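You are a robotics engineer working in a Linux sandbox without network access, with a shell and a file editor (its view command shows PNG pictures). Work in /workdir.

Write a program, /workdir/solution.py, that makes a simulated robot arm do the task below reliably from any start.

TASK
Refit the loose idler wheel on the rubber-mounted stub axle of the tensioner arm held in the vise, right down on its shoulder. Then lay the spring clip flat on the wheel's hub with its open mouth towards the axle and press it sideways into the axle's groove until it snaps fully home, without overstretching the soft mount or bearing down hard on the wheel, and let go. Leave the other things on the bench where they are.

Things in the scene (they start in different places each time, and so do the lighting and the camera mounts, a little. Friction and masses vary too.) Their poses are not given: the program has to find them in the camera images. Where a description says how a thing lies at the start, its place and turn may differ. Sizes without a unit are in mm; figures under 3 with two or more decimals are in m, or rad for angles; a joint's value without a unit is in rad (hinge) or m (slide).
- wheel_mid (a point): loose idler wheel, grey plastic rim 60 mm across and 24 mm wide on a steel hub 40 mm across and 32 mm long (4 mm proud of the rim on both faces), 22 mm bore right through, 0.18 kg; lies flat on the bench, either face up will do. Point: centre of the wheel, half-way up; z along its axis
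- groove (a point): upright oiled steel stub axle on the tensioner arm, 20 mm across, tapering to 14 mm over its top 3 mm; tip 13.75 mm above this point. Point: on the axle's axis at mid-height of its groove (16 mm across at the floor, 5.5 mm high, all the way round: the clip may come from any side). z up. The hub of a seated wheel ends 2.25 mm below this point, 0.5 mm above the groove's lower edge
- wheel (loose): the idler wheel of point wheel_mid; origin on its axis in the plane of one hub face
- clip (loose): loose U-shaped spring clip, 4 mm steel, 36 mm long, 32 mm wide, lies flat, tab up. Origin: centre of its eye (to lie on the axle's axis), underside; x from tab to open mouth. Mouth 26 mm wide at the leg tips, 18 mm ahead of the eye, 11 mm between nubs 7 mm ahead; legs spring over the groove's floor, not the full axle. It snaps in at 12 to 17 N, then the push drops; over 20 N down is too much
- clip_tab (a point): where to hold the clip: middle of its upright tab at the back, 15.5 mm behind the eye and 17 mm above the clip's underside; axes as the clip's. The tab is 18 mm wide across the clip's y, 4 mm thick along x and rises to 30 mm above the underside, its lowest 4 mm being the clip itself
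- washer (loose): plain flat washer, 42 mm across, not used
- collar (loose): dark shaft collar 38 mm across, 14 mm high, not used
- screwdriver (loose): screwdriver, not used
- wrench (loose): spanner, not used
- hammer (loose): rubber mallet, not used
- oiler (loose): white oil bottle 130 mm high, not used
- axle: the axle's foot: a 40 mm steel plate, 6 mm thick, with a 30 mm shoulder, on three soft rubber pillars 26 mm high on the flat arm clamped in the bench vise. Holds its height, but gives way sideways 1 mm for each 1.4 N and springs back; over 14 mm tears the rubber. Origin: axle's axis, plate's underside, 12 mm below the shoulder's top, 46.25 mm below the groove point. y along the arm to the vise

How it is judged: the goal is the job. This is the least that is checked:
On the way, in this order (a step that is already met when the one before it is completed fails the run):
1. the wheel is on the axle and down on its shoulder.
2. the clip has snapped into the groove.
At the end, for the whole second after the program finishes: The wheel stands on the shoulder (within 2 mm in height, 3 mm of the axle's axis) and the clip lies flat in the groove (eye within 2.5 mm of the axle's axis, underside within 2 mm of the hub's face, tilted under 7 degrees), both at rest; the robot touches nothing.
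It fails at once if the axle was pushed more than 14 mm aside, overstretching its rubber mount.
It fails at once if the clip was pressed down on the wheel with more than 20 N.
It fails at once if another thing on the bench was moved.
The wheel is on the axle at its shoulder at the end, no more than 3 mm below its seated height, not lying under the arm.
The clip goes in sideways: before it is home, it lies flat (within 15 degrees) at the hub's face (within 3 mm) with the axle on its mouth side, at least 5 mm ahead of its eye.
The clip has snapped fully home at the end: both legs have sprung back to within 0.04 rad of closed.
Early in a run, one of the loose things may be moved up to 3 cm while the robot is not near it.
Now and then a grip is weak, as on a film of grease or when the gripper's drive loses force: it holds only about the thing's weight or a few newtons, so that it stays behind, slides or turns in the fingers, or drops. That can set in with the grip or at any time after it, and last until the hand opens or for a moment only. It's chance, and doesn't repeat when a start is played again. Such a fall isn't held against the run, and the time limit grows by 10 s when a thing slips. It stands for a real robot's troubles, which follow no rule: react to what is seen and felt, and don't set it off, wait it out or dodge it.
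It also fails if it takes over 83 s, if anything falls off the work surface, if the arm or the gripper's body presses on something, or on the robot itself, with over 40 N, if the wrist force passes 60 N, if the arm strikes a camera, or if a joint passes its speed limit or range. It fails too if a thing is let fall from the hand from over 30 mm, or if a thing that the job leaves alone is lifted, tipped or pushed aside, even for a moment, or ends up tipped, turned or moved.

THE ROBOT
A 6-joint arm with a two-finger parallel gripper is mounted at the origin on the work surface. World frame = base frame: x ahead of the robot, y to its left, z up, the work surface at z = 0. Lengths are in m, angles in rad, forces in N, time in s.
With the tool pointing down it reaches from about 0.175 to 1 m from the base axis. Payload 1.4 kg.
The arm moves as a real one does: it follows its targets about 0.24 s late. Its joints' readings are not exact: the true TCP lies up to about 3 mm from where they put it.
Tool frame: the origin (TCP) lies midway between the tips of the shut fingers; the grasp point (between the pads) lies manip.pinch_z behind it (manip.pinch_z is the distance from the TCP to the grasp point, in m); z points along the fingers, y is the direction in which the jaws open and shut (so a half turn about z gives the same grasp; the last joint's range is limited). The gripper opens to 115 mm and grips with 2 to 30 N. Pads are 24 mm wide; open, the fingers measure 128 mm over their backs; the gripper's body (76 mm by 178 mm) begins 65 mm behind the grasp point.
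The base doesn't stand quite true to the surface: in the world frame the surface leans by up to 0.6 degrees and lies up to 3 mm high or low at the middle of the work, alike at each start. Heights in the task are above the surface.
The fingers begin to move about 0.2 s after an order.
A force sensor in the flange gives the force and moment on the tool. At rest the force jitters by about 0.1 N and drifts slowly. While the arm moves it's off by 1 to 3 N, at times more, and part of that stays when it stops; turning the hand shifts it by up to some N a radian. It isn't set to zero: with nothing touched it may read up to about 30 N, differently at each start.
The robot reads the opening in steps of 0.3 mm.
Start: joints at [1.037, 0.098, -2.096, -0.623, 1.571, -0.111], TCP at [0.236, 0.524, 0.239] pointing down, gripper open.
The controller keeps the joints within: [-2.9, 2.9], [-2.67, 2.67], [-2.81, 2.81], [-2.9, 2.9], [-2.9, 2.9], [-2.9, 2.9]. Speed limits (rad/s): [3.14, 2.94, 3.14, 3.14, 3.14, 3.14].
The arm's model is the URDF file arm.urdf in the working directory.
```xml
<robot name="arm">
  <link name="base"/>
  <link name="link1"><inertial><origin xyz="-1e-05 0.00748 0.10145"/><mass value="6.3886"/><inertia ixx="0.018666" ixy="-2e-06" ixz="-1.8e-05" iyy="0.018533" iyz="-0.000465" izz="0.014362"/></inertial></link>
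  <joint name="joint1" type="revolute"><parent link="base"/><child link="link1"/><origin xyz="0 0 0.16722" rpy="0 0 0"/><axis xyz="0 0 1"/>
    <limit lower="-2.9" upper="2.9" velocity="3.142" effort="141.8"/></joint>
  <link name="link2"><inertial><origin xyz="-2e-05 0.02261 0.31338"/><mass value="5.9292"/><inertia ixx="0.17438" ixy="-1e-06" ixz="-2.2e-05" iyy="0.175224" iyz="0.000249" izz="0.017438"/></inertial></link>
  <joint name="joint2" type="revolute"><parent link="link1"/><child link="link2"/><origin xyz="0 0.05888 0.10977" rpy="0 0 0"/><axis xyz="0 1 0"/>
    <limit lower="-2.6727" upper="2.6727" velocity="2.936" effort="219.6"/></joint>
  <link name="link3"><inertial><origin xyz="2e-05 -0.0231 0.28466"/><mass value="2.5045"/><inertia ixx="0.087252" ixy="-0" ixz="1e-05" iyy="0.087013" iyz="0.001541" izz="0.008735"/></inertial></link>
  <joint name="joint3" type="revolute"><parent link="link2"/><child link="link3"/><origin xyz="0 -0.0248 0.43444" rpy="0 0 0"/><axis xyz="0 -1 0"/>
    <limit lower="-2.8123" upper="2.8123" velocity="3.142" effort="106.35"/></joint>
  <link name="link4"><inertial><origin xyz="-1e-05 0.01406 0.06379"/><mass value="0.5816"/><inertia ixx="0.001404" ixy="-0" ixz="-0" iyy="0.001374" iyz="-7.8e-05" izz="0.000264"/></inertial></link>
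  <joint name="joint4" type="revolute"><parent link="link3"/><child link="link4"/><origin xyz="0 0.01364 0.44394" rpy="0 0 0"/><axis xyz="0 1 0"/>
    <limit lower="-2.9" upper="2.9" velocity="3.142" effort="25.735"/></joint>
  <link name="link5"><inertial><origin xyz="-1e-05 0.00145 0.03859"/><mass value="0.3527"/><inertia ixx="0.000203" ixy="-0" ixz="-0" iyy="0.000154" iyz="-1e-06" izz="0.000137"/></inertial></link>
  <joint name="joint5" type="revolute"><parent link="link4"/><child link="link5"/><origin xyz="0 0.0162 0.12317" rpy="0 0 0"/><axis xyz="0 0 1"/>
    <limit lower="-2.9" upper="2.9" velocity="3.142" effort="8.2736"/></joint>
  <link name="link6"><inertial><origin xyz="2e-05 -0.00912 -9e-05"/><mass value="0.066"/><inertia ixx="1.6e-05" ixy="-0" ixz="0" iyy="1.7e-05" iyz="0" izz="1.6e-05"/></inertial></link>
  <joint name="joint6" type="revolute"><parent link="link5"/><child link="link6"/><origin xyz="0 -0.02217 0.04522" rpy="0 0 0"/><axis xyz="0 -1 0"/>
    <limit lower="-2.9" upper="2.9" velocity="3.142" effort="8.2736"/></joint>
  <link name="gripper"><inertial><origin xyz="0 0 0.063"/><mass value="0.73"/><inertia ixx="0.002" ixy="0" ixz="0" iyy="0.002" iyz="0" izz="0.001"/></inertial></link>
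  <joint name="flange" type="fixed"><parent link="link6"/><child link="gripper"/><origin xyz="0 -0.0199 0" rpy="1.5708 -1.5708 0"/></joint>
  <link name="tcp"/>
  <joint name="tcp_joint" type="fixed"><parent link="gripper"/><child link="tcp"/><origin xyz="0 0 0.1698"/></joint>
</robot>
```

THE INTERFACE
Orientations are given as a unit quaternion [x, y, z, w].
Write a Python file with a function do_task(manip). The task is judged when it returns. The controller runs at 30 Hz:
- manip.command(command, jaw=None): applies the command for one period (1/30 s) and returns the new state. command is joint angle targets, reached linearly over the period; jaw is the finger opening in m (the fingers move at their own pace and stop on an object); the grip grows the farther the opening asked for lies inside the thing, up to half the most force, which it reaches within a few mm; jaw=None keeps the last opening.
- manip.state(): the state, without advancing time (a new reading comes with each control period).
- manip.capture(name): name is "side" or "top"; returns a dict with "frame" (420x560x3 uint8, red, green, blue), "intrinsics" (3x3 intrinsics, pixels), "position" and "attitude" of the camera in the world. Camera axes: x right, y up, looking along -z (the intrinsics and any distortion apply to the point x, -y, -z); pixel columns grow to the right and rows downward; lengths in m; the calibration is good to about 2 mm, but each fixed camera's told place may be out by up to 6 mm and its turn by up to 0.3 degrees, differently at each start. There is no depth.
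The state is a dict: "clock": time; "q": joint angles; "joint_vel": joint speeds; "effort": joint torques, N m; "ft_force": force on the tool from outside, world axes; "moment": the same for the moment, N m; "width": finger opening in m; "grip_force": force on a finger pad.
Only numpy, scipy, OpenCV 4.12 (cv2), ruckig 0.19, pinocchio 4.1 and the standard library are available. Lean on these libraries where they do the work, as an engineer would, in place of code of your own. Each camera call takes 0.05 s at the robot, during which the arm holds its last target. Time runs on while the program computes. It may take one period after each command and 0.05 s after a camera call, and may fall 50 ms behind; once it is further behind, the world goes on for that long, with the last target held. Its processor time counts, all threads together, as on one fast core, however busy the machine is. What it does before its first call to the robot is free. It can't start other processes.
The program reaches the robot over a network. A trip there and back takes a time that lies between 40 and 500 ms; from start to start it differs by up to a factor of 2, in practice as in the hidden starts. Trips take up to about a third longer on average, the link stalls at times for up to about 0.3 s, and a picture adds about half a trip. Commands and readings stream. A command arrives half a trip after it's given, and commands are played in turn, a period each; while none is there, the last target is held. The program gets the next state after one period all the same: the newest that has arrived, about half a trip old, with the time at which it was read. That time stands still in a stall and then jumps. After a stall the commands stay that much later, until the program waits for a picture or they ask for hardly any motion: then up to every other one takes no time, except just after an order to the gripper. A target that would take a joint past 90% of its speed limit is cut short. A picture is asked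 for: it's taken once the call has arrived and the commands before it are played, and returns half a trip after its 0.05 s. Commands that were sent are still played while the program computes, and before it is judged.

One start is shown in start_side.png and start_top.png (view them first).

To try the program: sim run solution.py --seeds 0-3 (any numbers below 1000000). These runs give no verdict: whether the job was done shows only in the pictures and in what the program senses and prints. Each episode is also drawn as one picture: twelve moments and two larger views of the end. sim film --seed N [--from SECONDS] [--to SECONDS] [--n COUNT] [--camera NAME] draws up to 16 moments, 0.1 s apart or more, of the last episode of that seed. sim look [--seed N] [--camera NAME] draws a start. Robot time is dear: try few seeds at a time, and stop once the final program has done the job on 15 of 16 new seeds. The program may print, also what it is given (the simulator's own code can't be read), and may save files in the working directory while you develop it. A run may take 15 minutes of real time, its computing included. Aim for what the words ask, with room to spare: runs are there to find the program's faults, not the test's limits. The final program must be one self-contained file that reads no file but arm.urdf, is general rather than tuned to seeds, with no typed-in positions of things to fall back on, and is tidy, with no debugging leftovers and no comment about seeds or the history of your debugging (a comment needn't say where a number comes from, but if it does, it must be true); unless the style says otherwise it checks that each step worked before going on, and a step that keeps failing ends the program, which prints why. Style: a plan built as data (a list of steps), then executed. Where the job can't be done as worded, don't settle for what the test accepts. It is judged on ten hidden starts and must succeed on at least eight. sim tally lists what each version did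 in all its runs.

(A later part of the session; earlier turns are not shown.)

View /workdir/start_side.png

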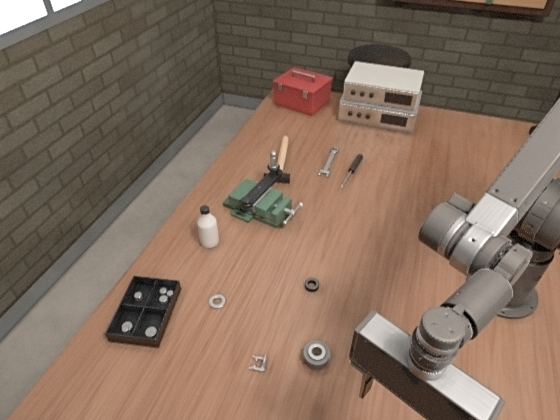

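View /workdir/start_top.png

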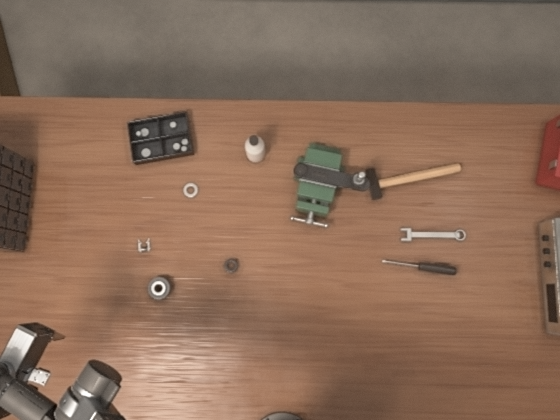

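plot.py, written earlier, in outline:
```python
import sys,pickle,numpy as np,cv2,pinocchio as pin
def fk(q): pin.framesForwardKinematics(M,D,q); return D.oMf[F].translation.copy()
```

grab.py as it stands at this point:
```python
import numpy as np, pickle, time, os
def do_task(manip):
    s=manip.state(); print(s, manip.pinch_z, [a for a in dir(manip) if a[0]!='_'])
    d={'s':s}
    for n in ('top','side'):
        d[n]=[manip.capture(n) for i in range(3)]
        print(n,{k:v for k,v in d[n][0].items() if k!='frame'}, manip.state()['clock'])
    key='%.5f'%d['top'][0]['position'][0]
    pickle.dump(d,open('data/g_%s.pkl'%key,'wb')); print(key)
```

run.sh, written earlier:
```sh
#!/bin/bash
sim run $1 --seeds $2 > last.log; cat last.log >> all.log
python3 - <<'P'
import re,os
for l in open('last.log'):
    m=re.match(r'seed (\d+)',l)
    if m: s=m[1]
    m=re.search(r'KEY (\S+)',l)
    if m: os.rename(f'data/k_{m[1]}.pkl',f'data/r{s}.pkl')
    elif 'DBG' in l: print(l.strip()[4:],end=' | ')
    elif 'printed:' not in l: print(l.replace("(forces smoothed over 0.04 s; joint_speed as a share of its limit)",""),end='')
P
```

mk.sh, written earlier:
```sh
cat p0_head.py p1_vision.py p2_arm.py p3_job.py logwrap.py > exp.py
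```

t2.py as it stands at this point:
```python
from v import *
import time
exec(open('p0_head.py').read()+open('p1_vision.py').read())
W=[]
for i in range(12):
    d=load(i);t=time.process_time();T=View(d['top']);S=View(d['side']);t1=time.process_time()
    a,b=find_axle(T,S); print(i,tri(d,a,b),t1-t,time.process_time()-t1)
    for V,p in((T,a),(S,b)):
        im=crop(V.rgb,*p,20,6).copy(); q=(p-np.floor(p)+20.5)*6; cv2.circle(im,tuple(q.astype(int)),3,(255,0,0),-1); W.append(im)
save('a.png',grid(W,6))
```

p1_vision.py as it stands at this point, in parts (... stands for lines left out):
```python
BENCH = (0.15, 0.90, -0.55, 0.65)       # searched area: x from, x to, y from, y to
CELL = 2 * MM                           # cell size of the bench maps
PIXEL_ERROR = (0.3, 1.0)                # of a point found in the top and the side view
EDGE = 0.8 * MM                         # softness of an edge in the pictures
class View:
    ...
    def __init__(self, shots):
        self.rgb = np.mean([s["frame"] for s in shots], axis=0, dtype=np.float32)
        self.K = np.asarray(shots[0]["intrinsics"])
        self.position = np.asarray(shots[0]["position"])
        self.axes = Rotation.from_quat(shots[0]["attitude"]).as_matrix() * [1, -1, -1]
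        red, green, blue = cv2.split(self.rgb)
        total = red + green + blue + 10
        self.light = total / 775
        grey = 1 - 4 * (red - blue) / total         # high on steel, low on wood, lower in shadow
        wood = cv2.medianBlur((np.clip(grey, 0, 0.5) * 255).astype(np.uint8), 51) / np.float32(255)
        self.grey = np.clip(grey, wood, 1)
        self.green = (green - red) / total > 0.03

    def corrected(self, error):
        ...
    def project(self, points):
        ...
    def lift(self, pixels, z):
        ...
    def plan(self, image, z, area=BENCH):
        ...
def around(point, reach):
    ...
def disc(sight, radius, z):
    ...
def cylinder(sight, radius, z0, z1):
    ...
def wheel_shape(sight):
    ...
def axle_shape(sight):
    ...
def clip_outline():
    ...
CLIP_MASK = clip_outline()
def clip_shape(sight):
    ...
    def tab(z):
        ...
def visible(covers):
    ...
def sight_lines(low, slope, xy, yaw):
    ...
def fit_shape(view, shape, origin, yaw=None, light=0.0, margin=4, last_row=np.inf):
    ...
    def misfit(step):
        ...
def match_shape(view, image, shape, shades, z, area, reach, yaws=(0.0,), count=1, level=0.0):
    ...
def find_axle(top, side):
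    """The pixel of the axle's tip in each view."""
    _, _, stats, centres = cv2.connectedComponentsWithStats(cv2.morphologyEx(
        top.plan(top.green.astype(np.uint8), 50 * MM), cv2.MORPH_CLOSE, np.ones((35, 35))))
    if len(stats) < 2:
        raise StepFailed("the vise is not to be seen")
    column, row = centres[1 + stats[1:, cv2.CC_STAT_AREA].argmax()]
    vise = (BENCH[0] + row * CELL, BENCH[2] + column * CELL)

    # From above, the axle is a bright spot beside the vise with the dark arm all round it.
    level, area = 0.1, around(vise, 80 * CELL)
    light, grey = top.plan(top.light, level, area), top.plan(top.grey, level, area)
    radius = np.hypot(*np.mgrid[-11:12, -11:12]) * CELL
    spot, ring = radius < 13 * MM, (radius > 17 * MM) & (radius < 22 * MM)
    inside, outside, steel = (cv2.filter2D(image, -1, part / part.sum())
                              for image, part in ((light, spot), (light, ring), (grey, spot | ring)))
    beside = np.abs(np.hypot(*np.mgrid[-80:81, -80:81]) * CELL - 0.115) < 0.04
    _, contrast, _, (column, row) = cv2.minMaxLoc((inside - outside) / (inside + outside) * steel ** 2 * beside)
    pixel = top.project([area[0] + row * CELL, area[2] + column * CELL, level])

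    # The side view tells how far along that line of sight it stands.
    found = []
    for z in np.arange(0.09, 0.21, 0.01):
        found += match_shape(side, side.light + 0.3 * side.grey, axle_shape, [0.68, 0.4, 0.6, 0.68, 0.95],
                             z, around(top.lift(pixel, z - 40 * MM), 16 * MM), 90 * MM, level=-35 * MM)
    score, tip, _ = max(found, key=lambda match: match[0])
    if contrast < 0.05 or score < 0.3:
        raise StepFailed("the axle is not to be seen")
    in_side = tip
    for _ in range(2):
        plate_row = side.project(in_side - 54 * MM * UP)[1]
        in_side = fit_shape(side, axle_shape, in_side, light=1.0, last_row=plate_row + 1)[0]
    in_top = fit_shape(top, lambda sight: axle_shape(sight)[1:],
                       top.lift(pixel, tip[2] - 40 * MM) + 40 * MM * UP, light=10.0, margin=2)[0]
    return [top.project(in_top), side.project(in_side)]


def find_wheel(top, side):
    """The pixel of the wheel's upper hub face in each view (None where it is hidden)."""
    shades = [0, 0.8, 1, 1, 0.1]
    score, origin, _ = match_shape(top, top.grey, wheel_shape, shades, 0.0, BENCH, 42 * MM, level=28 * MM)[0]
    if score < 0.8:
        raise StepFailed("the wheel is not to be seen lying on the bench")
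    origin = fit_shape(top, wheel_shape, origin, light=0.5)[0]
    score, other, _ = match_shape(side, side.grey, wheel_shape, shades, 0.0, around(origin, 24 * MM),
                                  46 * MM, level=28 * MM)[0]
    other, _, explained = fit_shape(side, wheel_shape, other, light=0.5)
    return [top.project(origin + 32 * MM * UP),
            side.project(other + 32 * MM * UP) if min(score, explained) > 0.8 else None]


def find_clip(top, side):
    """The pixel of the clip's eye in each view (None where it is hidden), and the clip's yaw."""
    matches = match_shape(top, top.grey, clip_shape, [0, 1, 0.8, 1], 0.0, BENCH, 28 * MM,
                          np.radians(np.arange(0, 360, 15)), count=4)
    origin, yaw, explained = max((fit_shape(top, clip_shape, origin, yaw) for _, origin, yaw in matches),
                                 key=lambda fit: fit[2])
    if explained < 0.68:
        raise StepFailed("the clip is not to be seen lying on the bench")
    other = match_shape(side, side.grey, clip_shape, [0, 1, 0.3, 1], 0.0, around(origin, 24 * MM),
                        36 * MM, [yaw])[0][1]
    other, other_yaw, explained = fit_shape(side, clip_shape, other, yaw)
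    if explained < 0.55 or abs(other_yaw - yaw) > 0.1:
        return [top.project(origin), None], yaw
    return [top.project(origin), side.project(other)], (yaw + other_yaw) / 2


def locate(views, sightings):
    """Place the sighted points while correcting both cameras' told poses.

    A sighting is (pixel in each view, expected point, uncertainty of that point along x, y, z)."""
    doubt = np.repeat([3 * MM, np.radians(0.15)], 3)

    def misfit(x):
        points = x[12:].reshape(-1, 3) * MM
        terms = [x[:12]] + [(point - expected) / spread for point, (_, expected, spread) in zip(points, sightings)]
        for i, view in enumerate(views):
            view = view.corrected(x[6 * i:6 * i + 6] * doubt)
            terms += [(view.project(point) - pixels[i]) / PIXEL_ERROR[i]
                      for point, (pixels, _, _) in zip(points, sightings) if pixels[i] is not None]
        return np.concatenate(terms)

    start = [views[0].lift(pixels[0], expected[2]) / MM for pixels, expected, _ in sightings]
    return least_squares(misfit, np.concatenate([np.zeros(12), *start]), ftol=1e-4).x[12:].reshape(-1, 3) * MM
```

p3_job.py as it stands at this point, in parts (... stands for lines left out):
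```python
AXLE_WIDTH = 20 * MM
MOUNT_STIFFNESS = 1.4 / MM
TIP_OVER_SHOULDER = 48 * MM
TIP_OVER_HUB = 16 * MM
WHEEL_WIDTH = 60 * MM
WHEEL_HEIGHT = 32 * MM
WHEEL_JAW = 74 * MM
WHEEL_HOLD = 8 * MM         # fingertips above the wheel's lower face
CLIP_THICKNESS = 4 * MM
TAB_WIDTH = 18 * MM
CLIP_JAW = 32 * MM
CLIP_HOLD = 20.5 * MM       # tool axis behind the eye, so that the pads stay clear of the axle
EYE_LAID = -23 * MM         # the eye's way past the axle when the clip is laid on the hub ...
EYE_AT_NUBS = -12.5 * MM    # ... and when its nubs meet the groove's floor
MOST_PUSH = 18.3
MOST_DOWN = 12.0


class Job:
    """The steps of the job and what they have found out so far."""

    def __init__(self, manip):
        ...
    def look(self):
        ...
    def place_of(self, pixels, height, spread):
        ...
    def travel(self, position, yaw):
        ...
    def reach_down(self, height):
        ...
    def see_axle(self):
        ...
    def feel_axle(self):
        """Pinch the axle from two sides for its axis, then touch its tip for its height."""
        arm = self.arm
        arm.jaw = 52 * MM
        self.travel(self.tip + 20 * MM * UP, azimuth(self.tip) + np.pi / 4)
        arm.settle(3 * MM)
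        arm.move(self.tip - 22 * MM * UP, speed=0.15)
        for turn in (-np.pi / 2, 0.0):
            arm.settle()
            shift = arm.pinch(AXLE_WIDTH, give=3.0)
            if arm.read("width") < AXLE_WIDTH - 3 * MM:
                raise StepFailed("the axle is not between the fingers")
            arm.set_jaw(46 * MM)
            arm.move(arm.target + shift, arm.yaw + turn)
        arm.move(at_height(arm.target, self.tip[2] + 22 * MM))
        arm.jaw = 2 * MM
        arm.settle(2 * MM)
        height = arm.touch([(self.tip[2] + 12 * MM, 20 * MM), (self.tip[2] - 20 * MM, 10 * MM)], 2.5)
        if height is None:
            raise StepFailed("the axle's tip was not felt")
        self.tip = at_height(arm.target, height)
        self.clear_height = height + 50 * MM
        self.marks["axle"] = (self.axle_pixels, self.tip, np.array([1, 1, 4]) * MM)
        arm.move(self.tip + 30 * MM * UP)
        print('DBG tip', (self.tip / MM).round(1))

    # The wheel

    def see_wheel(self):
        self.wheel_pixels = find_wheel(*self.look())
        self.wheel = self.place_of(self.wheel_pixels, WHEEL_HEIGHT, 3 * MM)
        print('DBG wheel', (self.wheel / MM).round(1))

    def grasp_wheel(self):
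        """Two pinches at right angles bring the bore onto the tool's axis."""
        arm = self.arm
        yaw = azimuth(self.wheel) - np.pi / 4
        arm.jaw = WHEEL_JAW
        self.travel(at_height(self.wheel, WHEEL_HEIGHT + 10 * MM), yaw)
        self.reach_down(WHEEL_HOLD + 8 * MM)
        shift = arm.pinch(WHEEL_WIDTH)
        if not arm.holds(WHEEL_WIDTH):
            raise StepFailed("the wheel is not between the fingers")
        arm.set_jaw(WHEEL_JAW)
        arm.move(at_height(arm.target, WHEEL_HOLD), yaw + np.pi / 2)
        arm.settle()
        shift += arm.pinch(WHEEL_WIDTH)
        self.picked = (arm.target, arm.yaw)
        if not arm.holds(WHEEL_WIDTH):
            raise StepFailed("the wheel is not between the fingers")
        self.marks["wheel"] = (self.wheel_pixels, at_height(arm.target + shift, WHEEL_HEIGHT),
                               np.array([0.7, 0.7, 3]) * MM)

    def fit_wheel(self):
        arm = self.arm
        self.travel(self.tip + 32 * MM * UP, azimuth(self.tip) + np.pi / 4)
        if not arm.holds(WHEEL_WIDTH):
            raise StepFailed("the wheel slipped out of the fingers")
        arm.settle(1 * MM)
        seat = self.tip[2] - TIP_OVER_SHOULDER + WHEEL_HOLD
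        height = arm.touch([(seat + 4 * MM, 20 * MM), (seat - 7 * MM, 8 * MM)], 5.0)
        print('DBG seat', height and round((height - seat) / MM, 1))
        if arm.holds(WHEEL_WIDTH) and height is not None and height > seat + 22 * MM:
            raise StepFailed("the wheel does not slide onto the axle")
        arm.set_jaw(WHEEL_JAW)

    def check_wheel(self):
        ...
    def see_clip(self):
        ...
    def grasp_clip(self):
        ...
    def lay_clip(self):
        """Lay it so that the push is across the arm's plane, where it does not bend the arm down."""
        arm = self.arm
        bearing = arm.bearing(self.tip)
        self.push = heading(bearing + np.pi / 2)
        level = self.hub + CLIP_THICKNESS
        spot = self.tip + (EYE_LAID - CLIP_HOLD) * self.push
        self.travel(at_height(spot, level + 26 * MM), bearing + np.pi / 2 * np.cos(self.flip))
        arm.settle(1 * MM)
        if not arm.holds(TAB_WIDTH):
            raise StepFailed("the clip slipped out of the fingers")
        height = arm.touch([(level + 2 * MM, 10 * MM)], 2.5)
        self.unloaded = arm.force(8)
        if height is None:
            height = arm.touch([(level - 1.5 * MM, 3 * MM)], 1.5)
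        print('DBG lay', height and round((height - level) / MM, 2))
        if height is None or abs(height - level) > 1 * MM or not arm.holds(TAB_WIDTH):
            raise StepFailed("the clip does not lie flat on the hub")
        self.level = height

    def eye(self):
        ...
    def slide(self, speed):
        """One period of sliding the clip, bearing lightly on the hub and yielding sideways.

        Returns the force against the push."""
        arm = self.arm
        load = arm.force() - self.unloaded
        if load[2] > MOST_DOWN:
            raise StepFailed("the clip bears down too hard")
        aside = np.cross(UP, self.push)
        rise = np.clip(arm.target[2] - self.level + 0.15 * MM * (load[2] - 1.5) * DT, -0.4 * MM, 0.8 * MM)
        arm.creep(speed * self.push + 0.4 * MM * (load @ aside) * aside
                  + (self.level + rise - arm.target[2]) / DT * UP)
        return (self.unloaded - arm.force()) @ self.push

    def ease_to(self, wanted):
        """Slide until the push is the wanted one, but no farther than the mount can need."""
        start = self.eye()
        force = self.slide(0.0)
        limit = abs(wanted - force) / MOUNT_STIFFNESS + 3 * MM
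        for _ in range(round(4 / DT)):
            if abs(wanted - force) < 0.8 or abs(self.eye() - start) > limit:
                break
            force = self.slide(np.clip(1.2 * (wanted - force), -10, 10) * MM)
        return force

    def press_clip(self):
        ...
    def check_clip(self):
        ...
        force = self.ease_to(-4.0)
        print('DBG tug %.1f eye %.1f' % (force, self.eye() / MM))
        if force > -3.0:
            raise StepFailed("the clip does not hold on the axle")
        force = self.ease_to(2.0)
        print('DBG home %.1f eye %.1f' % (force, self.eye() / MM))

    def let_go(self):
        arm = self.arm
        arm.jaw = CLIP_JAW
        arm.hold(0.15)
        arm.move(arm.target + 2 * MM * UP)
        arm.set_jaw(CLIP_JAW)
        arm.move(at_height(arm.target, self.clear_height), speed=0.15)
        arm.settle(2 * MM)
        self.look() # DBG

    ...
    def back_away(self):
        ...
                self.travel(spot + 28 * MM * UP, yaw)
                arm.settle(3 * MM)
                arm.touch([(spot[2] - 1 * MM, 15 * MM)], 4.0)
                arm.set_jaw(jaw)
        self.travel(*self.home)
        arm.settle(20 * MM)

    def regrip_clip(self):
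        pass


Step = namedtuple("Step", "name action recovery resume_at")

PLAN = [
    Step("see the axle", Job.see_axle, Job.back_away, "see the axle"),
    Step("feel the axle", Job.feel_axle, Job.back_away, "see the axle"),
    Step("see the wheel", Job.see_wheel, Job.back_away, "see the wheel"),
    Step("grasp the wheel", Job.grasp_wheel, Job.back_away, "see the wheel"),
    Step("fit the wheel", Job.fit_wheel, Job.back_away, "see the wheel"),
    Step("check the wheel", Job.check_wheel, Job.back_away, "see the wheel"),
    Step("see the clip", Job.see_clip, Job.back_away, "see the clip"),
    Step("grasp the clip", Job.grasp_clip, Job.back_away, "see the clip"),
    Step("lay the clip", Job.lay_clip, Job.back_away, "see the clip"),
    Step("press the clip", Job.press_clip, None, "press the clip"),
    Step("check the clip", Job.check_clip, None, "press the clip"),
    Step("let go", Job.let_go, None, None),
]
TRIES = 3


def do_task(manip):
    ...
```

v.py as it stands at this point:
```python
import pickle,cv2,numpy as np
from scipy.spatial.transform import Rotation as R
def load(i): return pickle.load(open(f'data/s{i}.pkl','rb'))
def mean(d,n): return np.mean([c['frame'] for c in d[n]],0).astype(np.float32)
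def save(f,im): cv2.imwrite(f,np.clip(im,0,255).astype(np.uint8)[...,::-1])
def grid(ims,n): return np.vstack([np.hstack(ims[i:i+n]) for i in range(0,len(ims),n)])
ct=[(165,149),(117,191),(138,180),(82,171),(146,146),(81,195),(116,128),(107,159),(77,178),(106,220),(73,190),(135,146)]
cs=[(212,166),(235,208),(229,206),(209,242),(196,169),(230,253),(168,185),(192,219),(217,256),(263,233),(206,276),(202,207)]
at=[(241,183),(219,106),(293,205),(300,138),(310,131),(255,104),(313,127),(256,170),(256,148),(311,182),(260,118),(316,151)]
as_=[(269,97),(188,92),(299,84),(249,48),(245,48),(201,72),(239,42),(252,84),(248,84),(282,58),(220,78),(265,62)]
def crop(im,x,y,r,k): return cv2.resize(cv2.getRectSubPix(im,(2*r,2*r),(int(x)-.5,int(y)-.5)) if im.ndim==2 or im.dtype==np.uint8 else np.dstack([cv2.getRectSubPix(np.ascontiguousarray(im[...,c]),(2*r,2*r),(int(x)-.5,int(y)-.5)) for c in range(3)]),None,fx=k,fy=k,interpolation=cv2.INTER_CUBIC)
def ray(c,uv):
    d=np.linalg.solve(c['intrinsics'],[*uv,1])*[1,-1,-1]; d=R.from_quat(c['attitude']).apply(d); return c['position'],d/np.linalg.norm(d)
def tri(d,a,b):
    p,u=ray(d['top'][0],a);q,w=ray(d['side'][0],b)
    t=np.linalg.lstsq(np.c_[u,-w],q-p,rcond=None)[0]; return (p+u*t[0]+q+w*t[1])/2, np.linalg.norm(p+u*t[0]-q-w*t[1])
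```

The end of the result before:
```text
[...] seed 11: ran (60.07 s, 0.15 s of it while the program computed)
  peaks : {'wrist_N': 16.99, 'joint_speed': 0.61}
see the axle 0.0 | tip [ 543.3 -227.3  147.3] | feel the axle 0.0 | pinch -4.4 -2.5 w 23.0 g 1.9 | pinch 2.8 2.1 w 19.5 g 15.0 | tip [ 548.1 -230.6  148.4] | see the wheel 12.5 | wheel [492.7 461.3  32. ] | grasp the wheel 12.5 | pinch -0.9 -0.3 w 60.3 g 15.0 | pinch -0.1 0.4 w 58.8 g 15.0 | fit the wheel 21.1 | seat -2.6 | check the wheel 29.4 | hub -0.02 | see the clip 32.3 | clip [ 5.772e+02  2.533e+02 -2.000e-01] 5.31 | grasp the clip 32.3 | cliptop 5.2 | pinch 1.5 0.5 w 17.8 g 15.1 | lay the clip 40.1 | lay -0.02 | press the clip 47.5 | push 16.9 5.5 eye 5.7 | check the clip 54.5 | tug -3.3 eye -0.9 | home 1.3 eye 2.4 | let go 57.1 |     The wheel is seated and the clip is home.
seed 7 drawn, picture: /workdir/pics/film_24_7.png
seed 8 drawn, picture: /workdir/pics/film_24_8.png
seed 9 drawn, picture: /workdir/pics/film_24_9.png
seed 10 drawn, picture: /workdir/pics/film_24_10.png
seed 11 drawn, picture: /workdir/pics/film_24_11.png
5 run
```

```bash
cd /workdir; python3 plot.py 9 17 45; python3 - <<'E'
from v import *
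from plot import get
exec(open('p0_head.py').read()+open('p1_vision.py').read())
A=[];B=[]
for s in range(2,12):
    d=get(s);P=[c for n,i,c in d['pics'] if n=='top']
    g=[View([c]).grey[90:340,60:520] for c in (P[0],P[1],P[2])]
    A.append(np.dstack(g)*255)
    V=View([d['pics'][-1][2]]);p=d['c'][-1]/1e3;p[2]=.135;p[1]+=.02;B.append(crop(V.rgb,*V.project(p),22,6))
save('b.png',grid(A[:9],3));save('c.png',grid(B,5))
E
```

View /workdir/a.png

View /workdir/b.png

View /workdir/c.png

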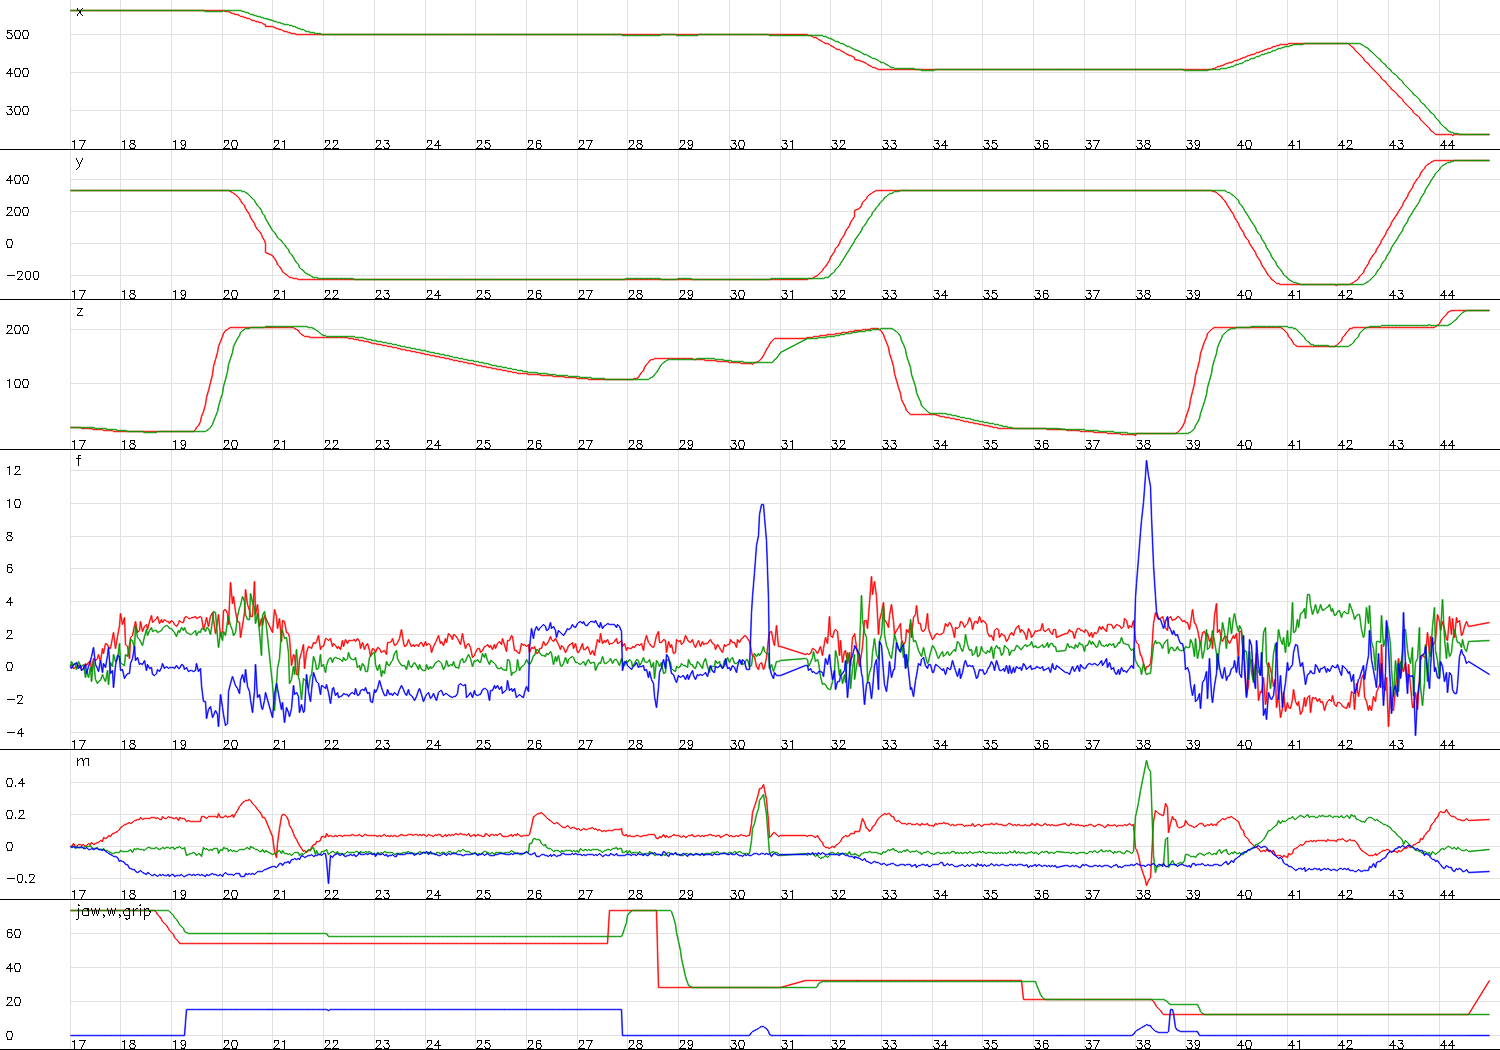

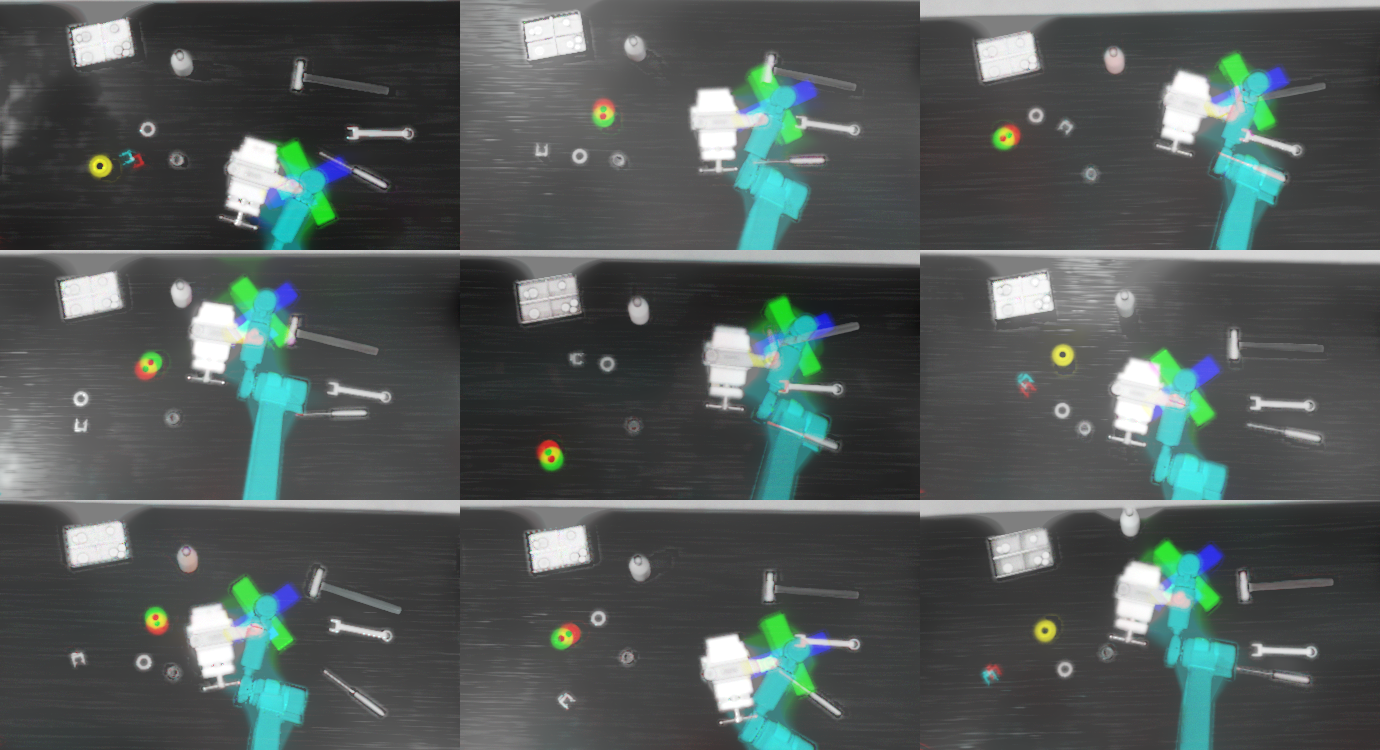

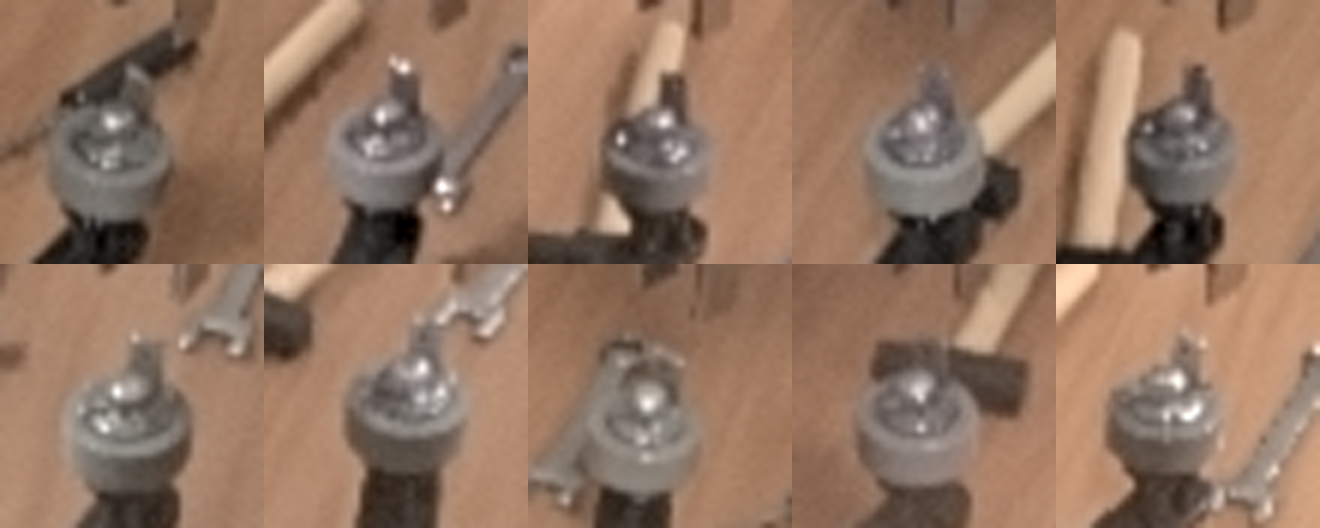

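```bash
cd /workdir; python3 - <<'E'
def sub(f,*prs):
    s=open(f).read()
    for a,b in prs:
        assert s.count(a)==1,(a,s.count(a)); s=s.replace(a,b)
    open(f,'w').write(s)
sub('p1_vision.py',
("""    score, origin, _ = match_shape(top, top.grey, wheel_shape, shades, 0.0, BENCH, 42 * MM, level=28 * MM)[0]
    if score < 0.8:
        raise""","""    for score, origin, _ in match_shape(top, top.grey, wheel_shape, shades, 0.0, BENCH, 42 * MM,
                                        count=3, level=28 * MM):
        hub = top.plan(top.grey, 32 * MM, around(origin, 10 * CELL))
        has_bore = hub[8:13, 8:13].mean() < np.median(hub) - 0.15
        if score > 0.72 and has_bore:
            break
    else:
        raise"""),
("explained < 0.68","explained < 0.64"),
("        self.green =","        self.occupied = np.float32(self.grey > wood + 0.25)\n        self.green ="),
("def locate(",'''def crowding(top, centre, yaws):
    """For each tool yaw, how much lies where the open fingers go on either side of the wheel."""
    along, across = np.meshgrid(np.linspace(-14, 14, 11) * MM, np.array([-48, -44, -40, 40, 44, 48]) * MM)
    shares = []
    for yaw in yaws:
        spots = centre + np.outer(along, heading(yaw)) + np.outer(across, heading(yaw + np.pi / 2))
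        shares.append(map_coordinates(top.occupied, top.project(spots).T[::-1], order=1).mean())
    return np.array(shares)


def locate('''))
sub('p2_arm.py',
("    def aim(",'''    def last_held_at(self, width):
        """Where the tool was when the fingers last stood at the width."""
        return self.pose(next(s["q"] for s in reversed(self.states) if s["width"] > width - 3 * MM)).translation

    def aim('''))
s=open('p3_job.py').read()
a=s.index("    def grasp_wheel");b=s.index("    def fit_wheel")
s=s[:a]+'''    def pinch_wheel(self):
        shift = self.arm.pinch(WHEEL_WIDTH)
        self.picked = (self.arm.target, self.arm.yaw)
        if not self.arm.holds(WHEEL_WIDTH):
            self.arm.set_jaw(WHEEL_JAW)
            raise StepFailed("the wheel is not between the fingers")
        return shift

    def grasp_wheel(self):
        """Two pinches at right angles bring the bore onto the tool's axis; one has to do in a tight spot."""
        arm = self.arm
        twists = np.radians(np.arange(-135, 136, 15))
        crowded = crowding(self.views[0], at_height(self.wheel, WHEEL_HEIGHT / 2) + self.wheel_skew,
                           azimuth(self.wheel) + twists)
        free = [twist for i, twist in enumerate(twists[:-6]) if crowded[i:i + 7].max() < 0.02]
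        twist = min(free, key=lambda twist: abs(twist + np.pi / 4), default=twists[crowded.argmin()])
        arm.jaw = WHEEL_JAW
        self.travel(at_height(self.wheel, (42 if free else 80) * MM), azimuth(self.wheel) + twist)
        self.reach_down(WHEEL_HOLD + (8 * MM if free else 0.0))
        shift = self.pinch_wheel()
        print('DBG twist', round(np.degrees(twist)), len(free))
        if free:
            arm.set_jaw(WHEEL_JAW)
            arm.move(at_height(arm.target, WHEEL_HOLD), arm.yaw + np.pi / 2)
            arm.settle()
            felt = at_height(arm.target + shift + self.pinch_wheel(), WHEEL_HEIGHT)
            self.marks["wheel"] = (self.wheel_pixels, felt, np.array([0.7, 0.7, 3]) * MM)

'''+s[b:]
a=s.index("    def ease_to");b=s.index("    def let_go")
s=s[:a]+'''    def ease_to(self, wanted, least=-np.inf, most=np.inf):
        """Slide until the push is the wanted one, or until the eye reaches one of the bounds."""
        force = self.slide(0.0)
        for _ in range(round(5 / DT)):
            if abs(wanted - force) < 0.8 or (self.eye() > most if wanted > force else self.eye() < least):
                break
            force = self.slide(np.clip(wanted - force, -10, 10) * MM)
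        return force

    def press_clip(self):
        """Push, ever slower as the mount stretches, until the force drops."""
        force = peak = self.slide(0.0)
        if self.eye() > EYE_AT_NUBS / 2:
            return
        while peak < 9 or force > peak - 4:
            if force > MOST_PUSH:
                raise StepFailed("the clip does not snap in within what the mount can take")
            if self.eye() - peak / MOUNT_STIFFNESS > (-7 if peak < 9 else -2) * MM:
                raise StepFailed("the clip slides in the fingers")
            force = self.slide(np.interp(force, [4, 10, 16], [9, 4, 1.5]) * MM)
            peak = max(peak, force)
        print('DBG push %.1f %.1f eye %.1f' % (peak, force, self.eye() / MM))
        self.arm.hold(LAG)

    def check_clip(self):
        """A clip that is home holds on to the axle when it is pulled back, and has little play."""
        slack = self.eye() - self.slide(0.0) / MOUNT_STIFFNESS
        force = self.ease_to(-4.0, least=slack - 5 * MM)
        print('DBG tug %.1f eye %.1f slack %.1f' % (force, self.eye() / MM, slack / MM))
        if force > -3.0:
            raise StepFailed("the clip does not hold on the axle")
        force = self.ease_to(2.0, most=slack + 3 * MM)
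        print('DBG home %.1f eye %.1f' % (force, self.eye() / MM))
        if force < 1.0:
            raise StepFailed("the clip is loose on the axle")

'''+s[b:]
a=s.index("    def regrip_clip");b=s.index("Step = named")
s=s[:a]+'''    def regrip_clip(self):
        """Leave the clip lightly against the axle, where the groove holds it up, and take it anew."""
        arm = self.arm
        self.ease_to(2.5, most=self.deepest)
        arm.aim(at_height(arm.target, self.level + 0.5 * MM), arm.yaw)
        arm.hold(LAG)
        for eye in (EYE_AT_NUBS, 0.0):
            arm.set_jaw(TAB_WIDTH + 6 * MM)
            arm.move(arm.target + (eye - CLIP_HOLD - (arm.target - self.tip) @ self.push) * self.push, speed=0.04)
            arm.settle(1 * MM)
            arm.pinch(TAB_WIDTH)
            if arm.holds(TAB_WIDTH):
                self.deepest = eye
                return
        raise StepFailed("the clip is no longer on the wheel")


'''+'''# When a step fails, its remedies are tried in turn; the first that works names the step to go on from.
Step = namedtuple("Step", "name action remedies")

AXLE_ANEW = [(Job.back_away, "see the axle")]
WHEEL_ANEW = [(Job.back_away, "see the wheel")]
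CLIP_ANEW = [(Job.back_away, "see the clip")]
PRESS_ANEW = [(Job.regrip_clip, "press the clip")] + CLIP_ANEW

PLAN = [
    Step("see the axle", Job.see_axle, AXLE_ANEW),
    Step("feel the axle", Job.feel_axle, AXLE_ANEW),
    Step("see the wheel", Job.see_wheel, WHEEL_ANEW),
    Step("grasp the wheel", Job.grasp_wheel, WHEEL_ANEW),
    Step("fit the wheel", Job.fit_wheel, WHEEL_ANEW),
    Step("check the wheel", Job.check_wheel, WHEEL_ANEW),
    Step("see the clip", Job.see_clip, CLIP_ANEW),
    Step("grasp the clip", Job.grasp_clip, CLIP_ANEW),
    Step("lay the clip", Job.lay_clip, CLIP_ANEW),
    Step("press the clip", Job.press_clip, PRESS_ANEW),
    Step("check the clip", Job.check_clip, PRESS_ANEW),
    Step("let go", Job.let_go, []),
]
TRIES = 3


def recover(job, step):
    """The name of the step to go on from, or None if no remedy works."""
    for remedy, name in step.remedies:
        try:
            remedy(job)
            return name
        except StepFailed as failure:
            print(f"  {remedy.__name__} did not help: {failure}")
    return None


def do_task(manip):
    job = Job(manip)
    names = [step.name for step in PLAN]
    failures = Counter()
    index = 0
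    while index < len(PLAN):
        step = PLAN[index]
        try:
            print('DBG', step.name, round(job.arm.read('clock'), 1))
            step.action(job)
            index += 1
        except StepFailed as failure:
            print(f"Could not {step.name}: {failure}")
            failures[step.name] += 1
            resume_at = recover(job, step)
            if resume_at is None or failures[step.name] == TRIES:
                print(f"Giving up, the job is not done: {failure}")
                return
            index = names.index(resume_at)
    print("The wheel is seated and the clip is home.")
'''
open('p3_job.py','w').write(s)
sub('p3_job.py',
("CLIP_HOLD = 20.5 * MM  ","CLIP_HOLD = 21 * MM    "),
("MOST_DOWN = 12.0","MOST_DOWN = 14.0\nHOLD_DOWN = 5.0             # keeps the clip flat, so that it does not bind in the groove"),
("""crowding(self.views[0], at_height(self.wheel, WHEEL_HEIGHT / 2) + self.wheel_skew,
                           azimuth""","""crowding(self.views[0], self.wheel_pixels[0], azimuth"""),
("self.tip[2] + 22 * MM))","self.tip[2] + 25 * MM))"),
("""        if not arm.holds(WHEEL_WIDTH):
            raise StepFailed("the wheel slipped out of the fingers")
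        arm.settle(1 * MM)
""","""        arm.settle(1 * MM)
        if np.linalg.norm((arm.last_held_at(WHEEL_WIDTH) - self.tip)[:2]) > 10 * MM:
            raise StepFailed("the wheel slipped out of the fingers on the way")
"""),
("if arm.holds(WHEEL_WIDTH) and height is not None and","if height is not None and"),
("        if load[2] > MOST_DOWN:\n","        if load[2] > MOST_DOWN and speed > 0:\n"),
("0.15 * MM * (load[2] - 1.5) * DT, -0.4 * MM, 0.8 * MM)","0.15 * MM * (load[2] - HOLD_DOWN) * DT, -1 * MM, 0.8 * MM)"),
("        return (self.unloaded - arm.force()) @","        self.deepest = max(self.deepest, self.eye())\n        return (self.unloaded - arm.force(3)) @"),
("        self.level = height\n","        self.level, self.deepest = height, EYE_LAID\n"),
("""        arm.hold(0.15)
        arm.move(arm.target + 2 * MM * UP)
""","""        arm.move(at_height(arm.target, self.level + 2 * MM), speed=5 * MM)
"""))
sub('p1_vision.py',("def crowding(top, centre, yaws):","def crowding(top, pixel, yaws):"),("    shares = []\n","    centre = top.lift(pixel, 32 * MM) - 16 * MM * UP\n    shares = []\n"))
E
sh mk.sh; ./run.sh exp.py 1-2; ./run.sh exp.py 10
sed -i 's/range(3)/range(1)/; s/^    s=manip.state().*/    s=manip.state()/; /print(n,/d' grab.py; sim run grab.py --seeds 12-51 > grab.log; i=12; for k in $(grep -E '^    0\.[0-9]{5}$' grab.log); do mv data/g_$k.pkl data/s$i.pkl; i=$((i+1)); done; echo $i
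```

```bash
cd /workdir; cat > t4.py <<'E'
from v import *
import os
exec(open('p0_head.py').read()+open('p1_vision.py').read().replace("    if explained < 0.64:","    print('clip %.2f'%explained,[round(m[0],2) for m in matches],end=' ')\n    if explained < 0.64:").replace("    if contrast <","    print('ax %.2f %.2f'%(contrast,score),end=' ')\n    if contrast <").replace("        if score > 0.72","        print('wh %.2f %.2f'%(score,np.median(hub)-hub[8:13, 8:13].mean()),end=' ')\n        if score > 0.72"))
np.set_printoptions(precision=0,suppress=True)
W=[]
for i in range(12,52):
    if not os.path.exists(f'data/s{i}.pkl'): continue
    d=load(i);V=[View(d[n][:1]) for n in CAMERAS];T,S=V;print(i,end=' ')
    try:
        a=find_axle(*V);w=find_wheel(*V);c,y=find_clip(*V)
    except StepFailed as e: print(e);continue
    tip=locate(V,[(a,0*UP,np.full(3,np.inf))])[0]
    print(tip/MM,w[1] is None,c[1] is None,(crowding(T,w[0],np.radians(np.arange(0,180,15)))>=.02).sum())
    for v,p in ((T,a[0]),(S,a[1]),(T,w[0]),(T,c[0])):
        im=crop(v.rgb,*p,20,2).copy();q=((p-np.floor(p)+20.5)*2).astype(int);cv2.circle(im,tuple(q),1,(255,0,0),-1);W.append(im)
    e=T.project(T.lift(p,0)+heading(y)*.04);cv2.line(im,tuple(q),tuple((q+(e-p)*2).astype(int)),(255,0,0))
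W+=[W[0]*0]*(-len(W)%16)
save('a.png',grid(W,16))
E
OMP_NUM_THREADS=1 python3 t4.py
```

View /workdir/a.png

```text
seed 1: ran (70.28 s, 0.12 s of it while the program computed)
  peaks : {'wrist_N': 18.4, 'joint_speed': 0.6}
see the axle 0.0 | tip [680.1   1.5 155.8] | feel the axle 0.0 | pinch -10.7 -2.3 w 37.0 g 1.6 | pinch -1.1 -0.4 w 19.5 g 15.0 | tip [687.1  -7.1 156.2] | see the wheel 11.6 | wheel [535.7 267.   31.7] | grasp the wheel 11.6 | pinch 3.3 -0.2 w 60.3 g 15.0 | twist -45 3 | pinch 0.0 -0.3 w 58.5 g 15.0 | fit the wheel 19.3 | seat -1.2 | check the wheel 26.8 | hub -0.03 | see the clip 29.7 | clip [4.732e+02 2.610e+02 4.000e-01] 1.89 | grasp the clip 29.7 | cliptop 4.7 | pinch -1.5 -1.1 w 17.8 g 15.2 | lay the clip 36.8 | lay -0.36 | press the clip 43.3 |     Could not press the clip: the clip does not snap in within what the mount can take
pinch 0.2 0.2 w 17.8 g 15.0 | press the clip 55.4 | push 16.9 11.8 eye 6.9 | check the clip 62.6 | tug -3.3 eye 1.1 slack 4.0 | home 1.2 eye 4.6 | let go 67.3 |     The wheel is seated and the clip is home.
seed 2: ran (71.08 s, 0.25 s of it while the program computed)
  peaks : {'wrist_N': 14.03, 'joint_speed': 0.59}
see the axle 0.0 | tip [ 423.2 -152.6  149. ] | feel the axle 0.0 | pinch -2.1 -2.0 w 19.5 g 15.0 | pinch -4.5 -2.2 w 24.1 g 1.4 | tip [ 419.9 -156.8  149.6] | see the wheel 12.8 | wheel [473.4 348.1  30.4] | grasp the wheel 12.8 | pinch 0.6 0.2 w 58.8 g 15.0 | twist -45 13 | pinch 0.7 0.2 w 60.6 g 15.0 | fit the wheel 21.2 | seat -1.6 | check the wheel 29.2 | hub -0.08 | see the clip 32.4 | clip [497.5 282.7  -0.6] 2.01 | grasp the clip 32.4 | cliptop 5.0 | pinch -1.5 -1.7 w 17.8 g 15.3 | lay the clip 39.9 |     Could not lay the clip: the clip slipped out of the fingers
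see the clip 45.7 | clip [494.7 281.2  -0.5] 1.98 | grasp the clip 45.7 | cliptop 4.9 | pinch -1.5 -0.1 w 17.8 g 15.2 | lay the clip 52.9 | lay -0.27 | press the clip 59.6 | push 12.9 6.5 eye 2.3 | check the clip 64.4 | tug -3.3 eye -2.0 slack 0.5 | home 1.2 eye 1.4 | let go 68.0 |     The wheel is seated and the clip is home.
seed 1 drawn, picture: /workdir/pics/film_26_1.png
seed 2 drawn, picture: /workdir/pics/film_26_2.png
2 run
seed 10: ran (59.77 s, 0.13 s of it while the program computed)
  peaks : {'wrist_N': 16.9, 'joint_speed': 0.6}
see the axle 0.0 | tip [650.2 -76.5 153.3] | feel the axle 0.0 | pinch -7.0 -2.2 w 28.1 g 1.8 | pinch -0.5 -0.1 w 19.5 g 15.0 | tip [654.3 -82.6 154.5] | see the wheel 12.1 | wheel [594.4 288.6  29.3] | grasp the wheel 12.1 | pinch 1.4 -0.3 w 60.0 g 15.0 | twist -45 13 | pinch 2.0 -0.2 w 59.4 g 15.0 | fit the wheel 20.1 | seat -1.4 | check the wheel 27.9 | hub -0.04 | see the clip 30.8 | clip [469.  448.7  -1. ] 3.7 | grasp the clip 30.8 | cliptop 6.4 | pinch -0.8 0.2 w 17.8 g 15.1 | lay the clip 38.1 | lay -0.02 | press the clip 45.0 | push 16.3 10.6 eye 6.1 | check the clip 52.5 | tug -3.2 eye -0.6 slack 1.7 | home 1.2 eye 2.4 | let go 56.8 |     The wheel is seated and the clip is home.
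seed 10 drawn, picture: /workdir/pics/film_27_10.png
1 run
52
mv: cannot stat 'data/g_0.39282.pkl': No such file or directory
```

```text
12 ax 0.21 0.29 the axle is not to be seen
13 ax 0.16 0.68 wh 0.90 0.37 clip 0.86 [0.88, 0.79, 0.75, 0.67] [ 568. -211.  157.] False False 0
14 ax 0.14 0.40 wh 0.95 0.54 clip 0.75 [0.85, 0.75, 0.75, 0.7] [463. -41.  96.] False False 0
15 ax 0.16 0.27 the axle is not to be seen
16 ax 0.15 0.52 wh 0.94 0.58 clip 0.68 [0.82, 0.77, 0.7, 0.7] [ 628. -115.  164.] True True 0
17 ax 0.15 0.60 wh 0.94 0.44 clip 0.78 [0.86, 0.76, 0.74, 0.64] [ 463. -221.  167.] False False 0
18 ax 0.20 0.65 wh 0.93 0.41 clip 0.74 [0.83, 0.76, 0.73, 0.67] [ 442. -168.  145.] False False 0
19 ax 0.16 0.47 wh 0.94 0.46 clip 0.84 [0.85, 0.76, 0.74, 0.65] [447. -36. 158.] True False 0
20 ax 0.16 0.39 wh 0.93 0.44 clip 0.85 [0.89, 0.75, 0.75, 0.69] [558. -87.  87.] False False 0
21 ax 0.11 0.13 the axle is not to be seen
22 ax 0.19 0.51 wh 0.92 0.46 clip 0.85 [0.91, 0.78, 0.76, 0.66] [610. -41. 157.] False False 0
23 ax 0.18 0.66 wh 0.93 0.50 clip 0.85 [0.89, 0.78, 0.76, 0.71] [513. -49. 144.] False False 0
24 ax 0.17 0.55 wh 0.94 0.59 clip 0.87 [0.9, 0.76, 0.75, 0.66] [ 593. -191.  163.] False False 0
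25 ax 0.11 0.38 wh 0.93 0.44 clip 0.84 [0.89, 0.77, 0.76, 0.67] [ 437. -104.   93.] True False 0
26 ax 0.18 0.45 wh 0.93 0.39 clip 0.77 [0.87, 0.76, 0.76, 0.66] [597. -34. 160.] False False 0
27 ax 0.17 0.17 the axle is not to be seen
28 ax 0.18 0.24 the axle is not to be seen
29 ax 0.19 0.47 wh 0.93 0.57 clip 0.80 [0.88, 0.77, 0.76, 0.68] [ 508. -153.  143.] False False 0
30 ax 0.16 0.38 wh 0.94 0.43 clip 0.81 [0.87, 0.76, 0.72, 0.69] [ 470. -153.  152.] False False 0
31 ax 0.23 0.45 wh 0.94 0.47 clip 0.84 [0.9, 0.76, 0.74, 0.68] [ 580. -117.  153.] False False 0
32 ax 0.18 0.58 wh 0.93 0.50 clip 0.88 [0.9, 0.76, 0.66, 0.59] [607. -33. 162.] False False 0
33 ax 0.17 0.50 wh 0.94 0.51 clip 0.86 [0.87, 0.76, 0.75, 0.69] [ 600. -137.  156.] False False 0
34 ax 0.09 0.55 wh 0.93 0.47 clip 0.72 [0.81, 0.77, 0.76, 0.7] [ 474. -197.  154.] False False 0
35 ax 0.13 0.72 wh 0.94 0.36 clip 0.82 [0.87, 0.76, 0.69, 0.65] [ 502. -139.  142.] False False 0
36 ax 0.13 0.59 wh 0.95 0.60 clip 0.83 [0.9, 0.78, 0.75, 0.7] [ 507. -148.  154.] False False 0
37 ax 0.14 0.54 wh 0.93 0.56 clip 0.88 [0.88, 0.75, 0.74, 0.67] [ 658. -230.  170.] False False 0
38 ax 0.09 0.37 wh 0.94 0.59 clip 0.75 [0.84, 0.77, 0.75, 0.67] [401. -99.  92.] True False 0
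39 ax 0.21 0.59 wh 0.92 0.44 clip 0.84 [0.9, 0.75, 0.75, 0.68] [506. -80. 152.] True False 0
40 ax 0.16 0.50 wh 0.93 0.48 clip 0.85 [0.89, 0.76, 0.75, 0.65] [ 578. -129.  148.] False False 0
41 ax 0.09 0.39 wh 0.94 0.56 clip 0.79 [0.89, 0.76, 0.76, 0.68] [679. -75. 117.] False False 0
42 ax 0.13 0.37 wh 0.95 0.50 clip 0.83 [0.87, 0.77, 0.75, 0.66] [ 429. -145.   85.] False False 0
43 ax 0.21 0.64 wh 0.95 0.51 clip 0.83 [0.89, 0.75, 0.71, 0.66] [482. -88. 157.] False False 0
44 ax 0.23 0.73 wh 0.95 0.50 clip 0.86 [0.91, 0.76, 0.75, 0.64] [537. -91. 155.] False False 0
45 ax 0.12 0.58 wh 0.93 0.41 clip 0.77 [0.86, 0.75, 0.7, 0.68] [ 607. -219.  146.] False False 0
46 ax 0.13 0.66 wh 0.94 0.53 clip 0.81 [0.87, 0.76, 0.74, 0.68] [ 515. -183.  153.] False False 0
47 ax 0.25 0.63 wh 0.94 0.56 clip 0.84 [0.88, 0.76, 0.75, 0.64] [460.  -3. 149.] False False 0
48 ax 0.21 0.53 wh 0.93 0.57 clip 0.88 [0.88, 0.76, 0.66, 0.65] [552. -23. 146.] False False 0
49 ax 0.18 0.42 wh 0.94 0.51 clip 0.74 [0.81, 0.77, 0.75, 0.67] [ 695. -158.  151.] False False 0
50 ax 0.20 0.59 wh 0.95 0.57 clip 0.88 [0.85, 0.76, 0.74, 0.66] [547. -95. 139.] False False 0
```

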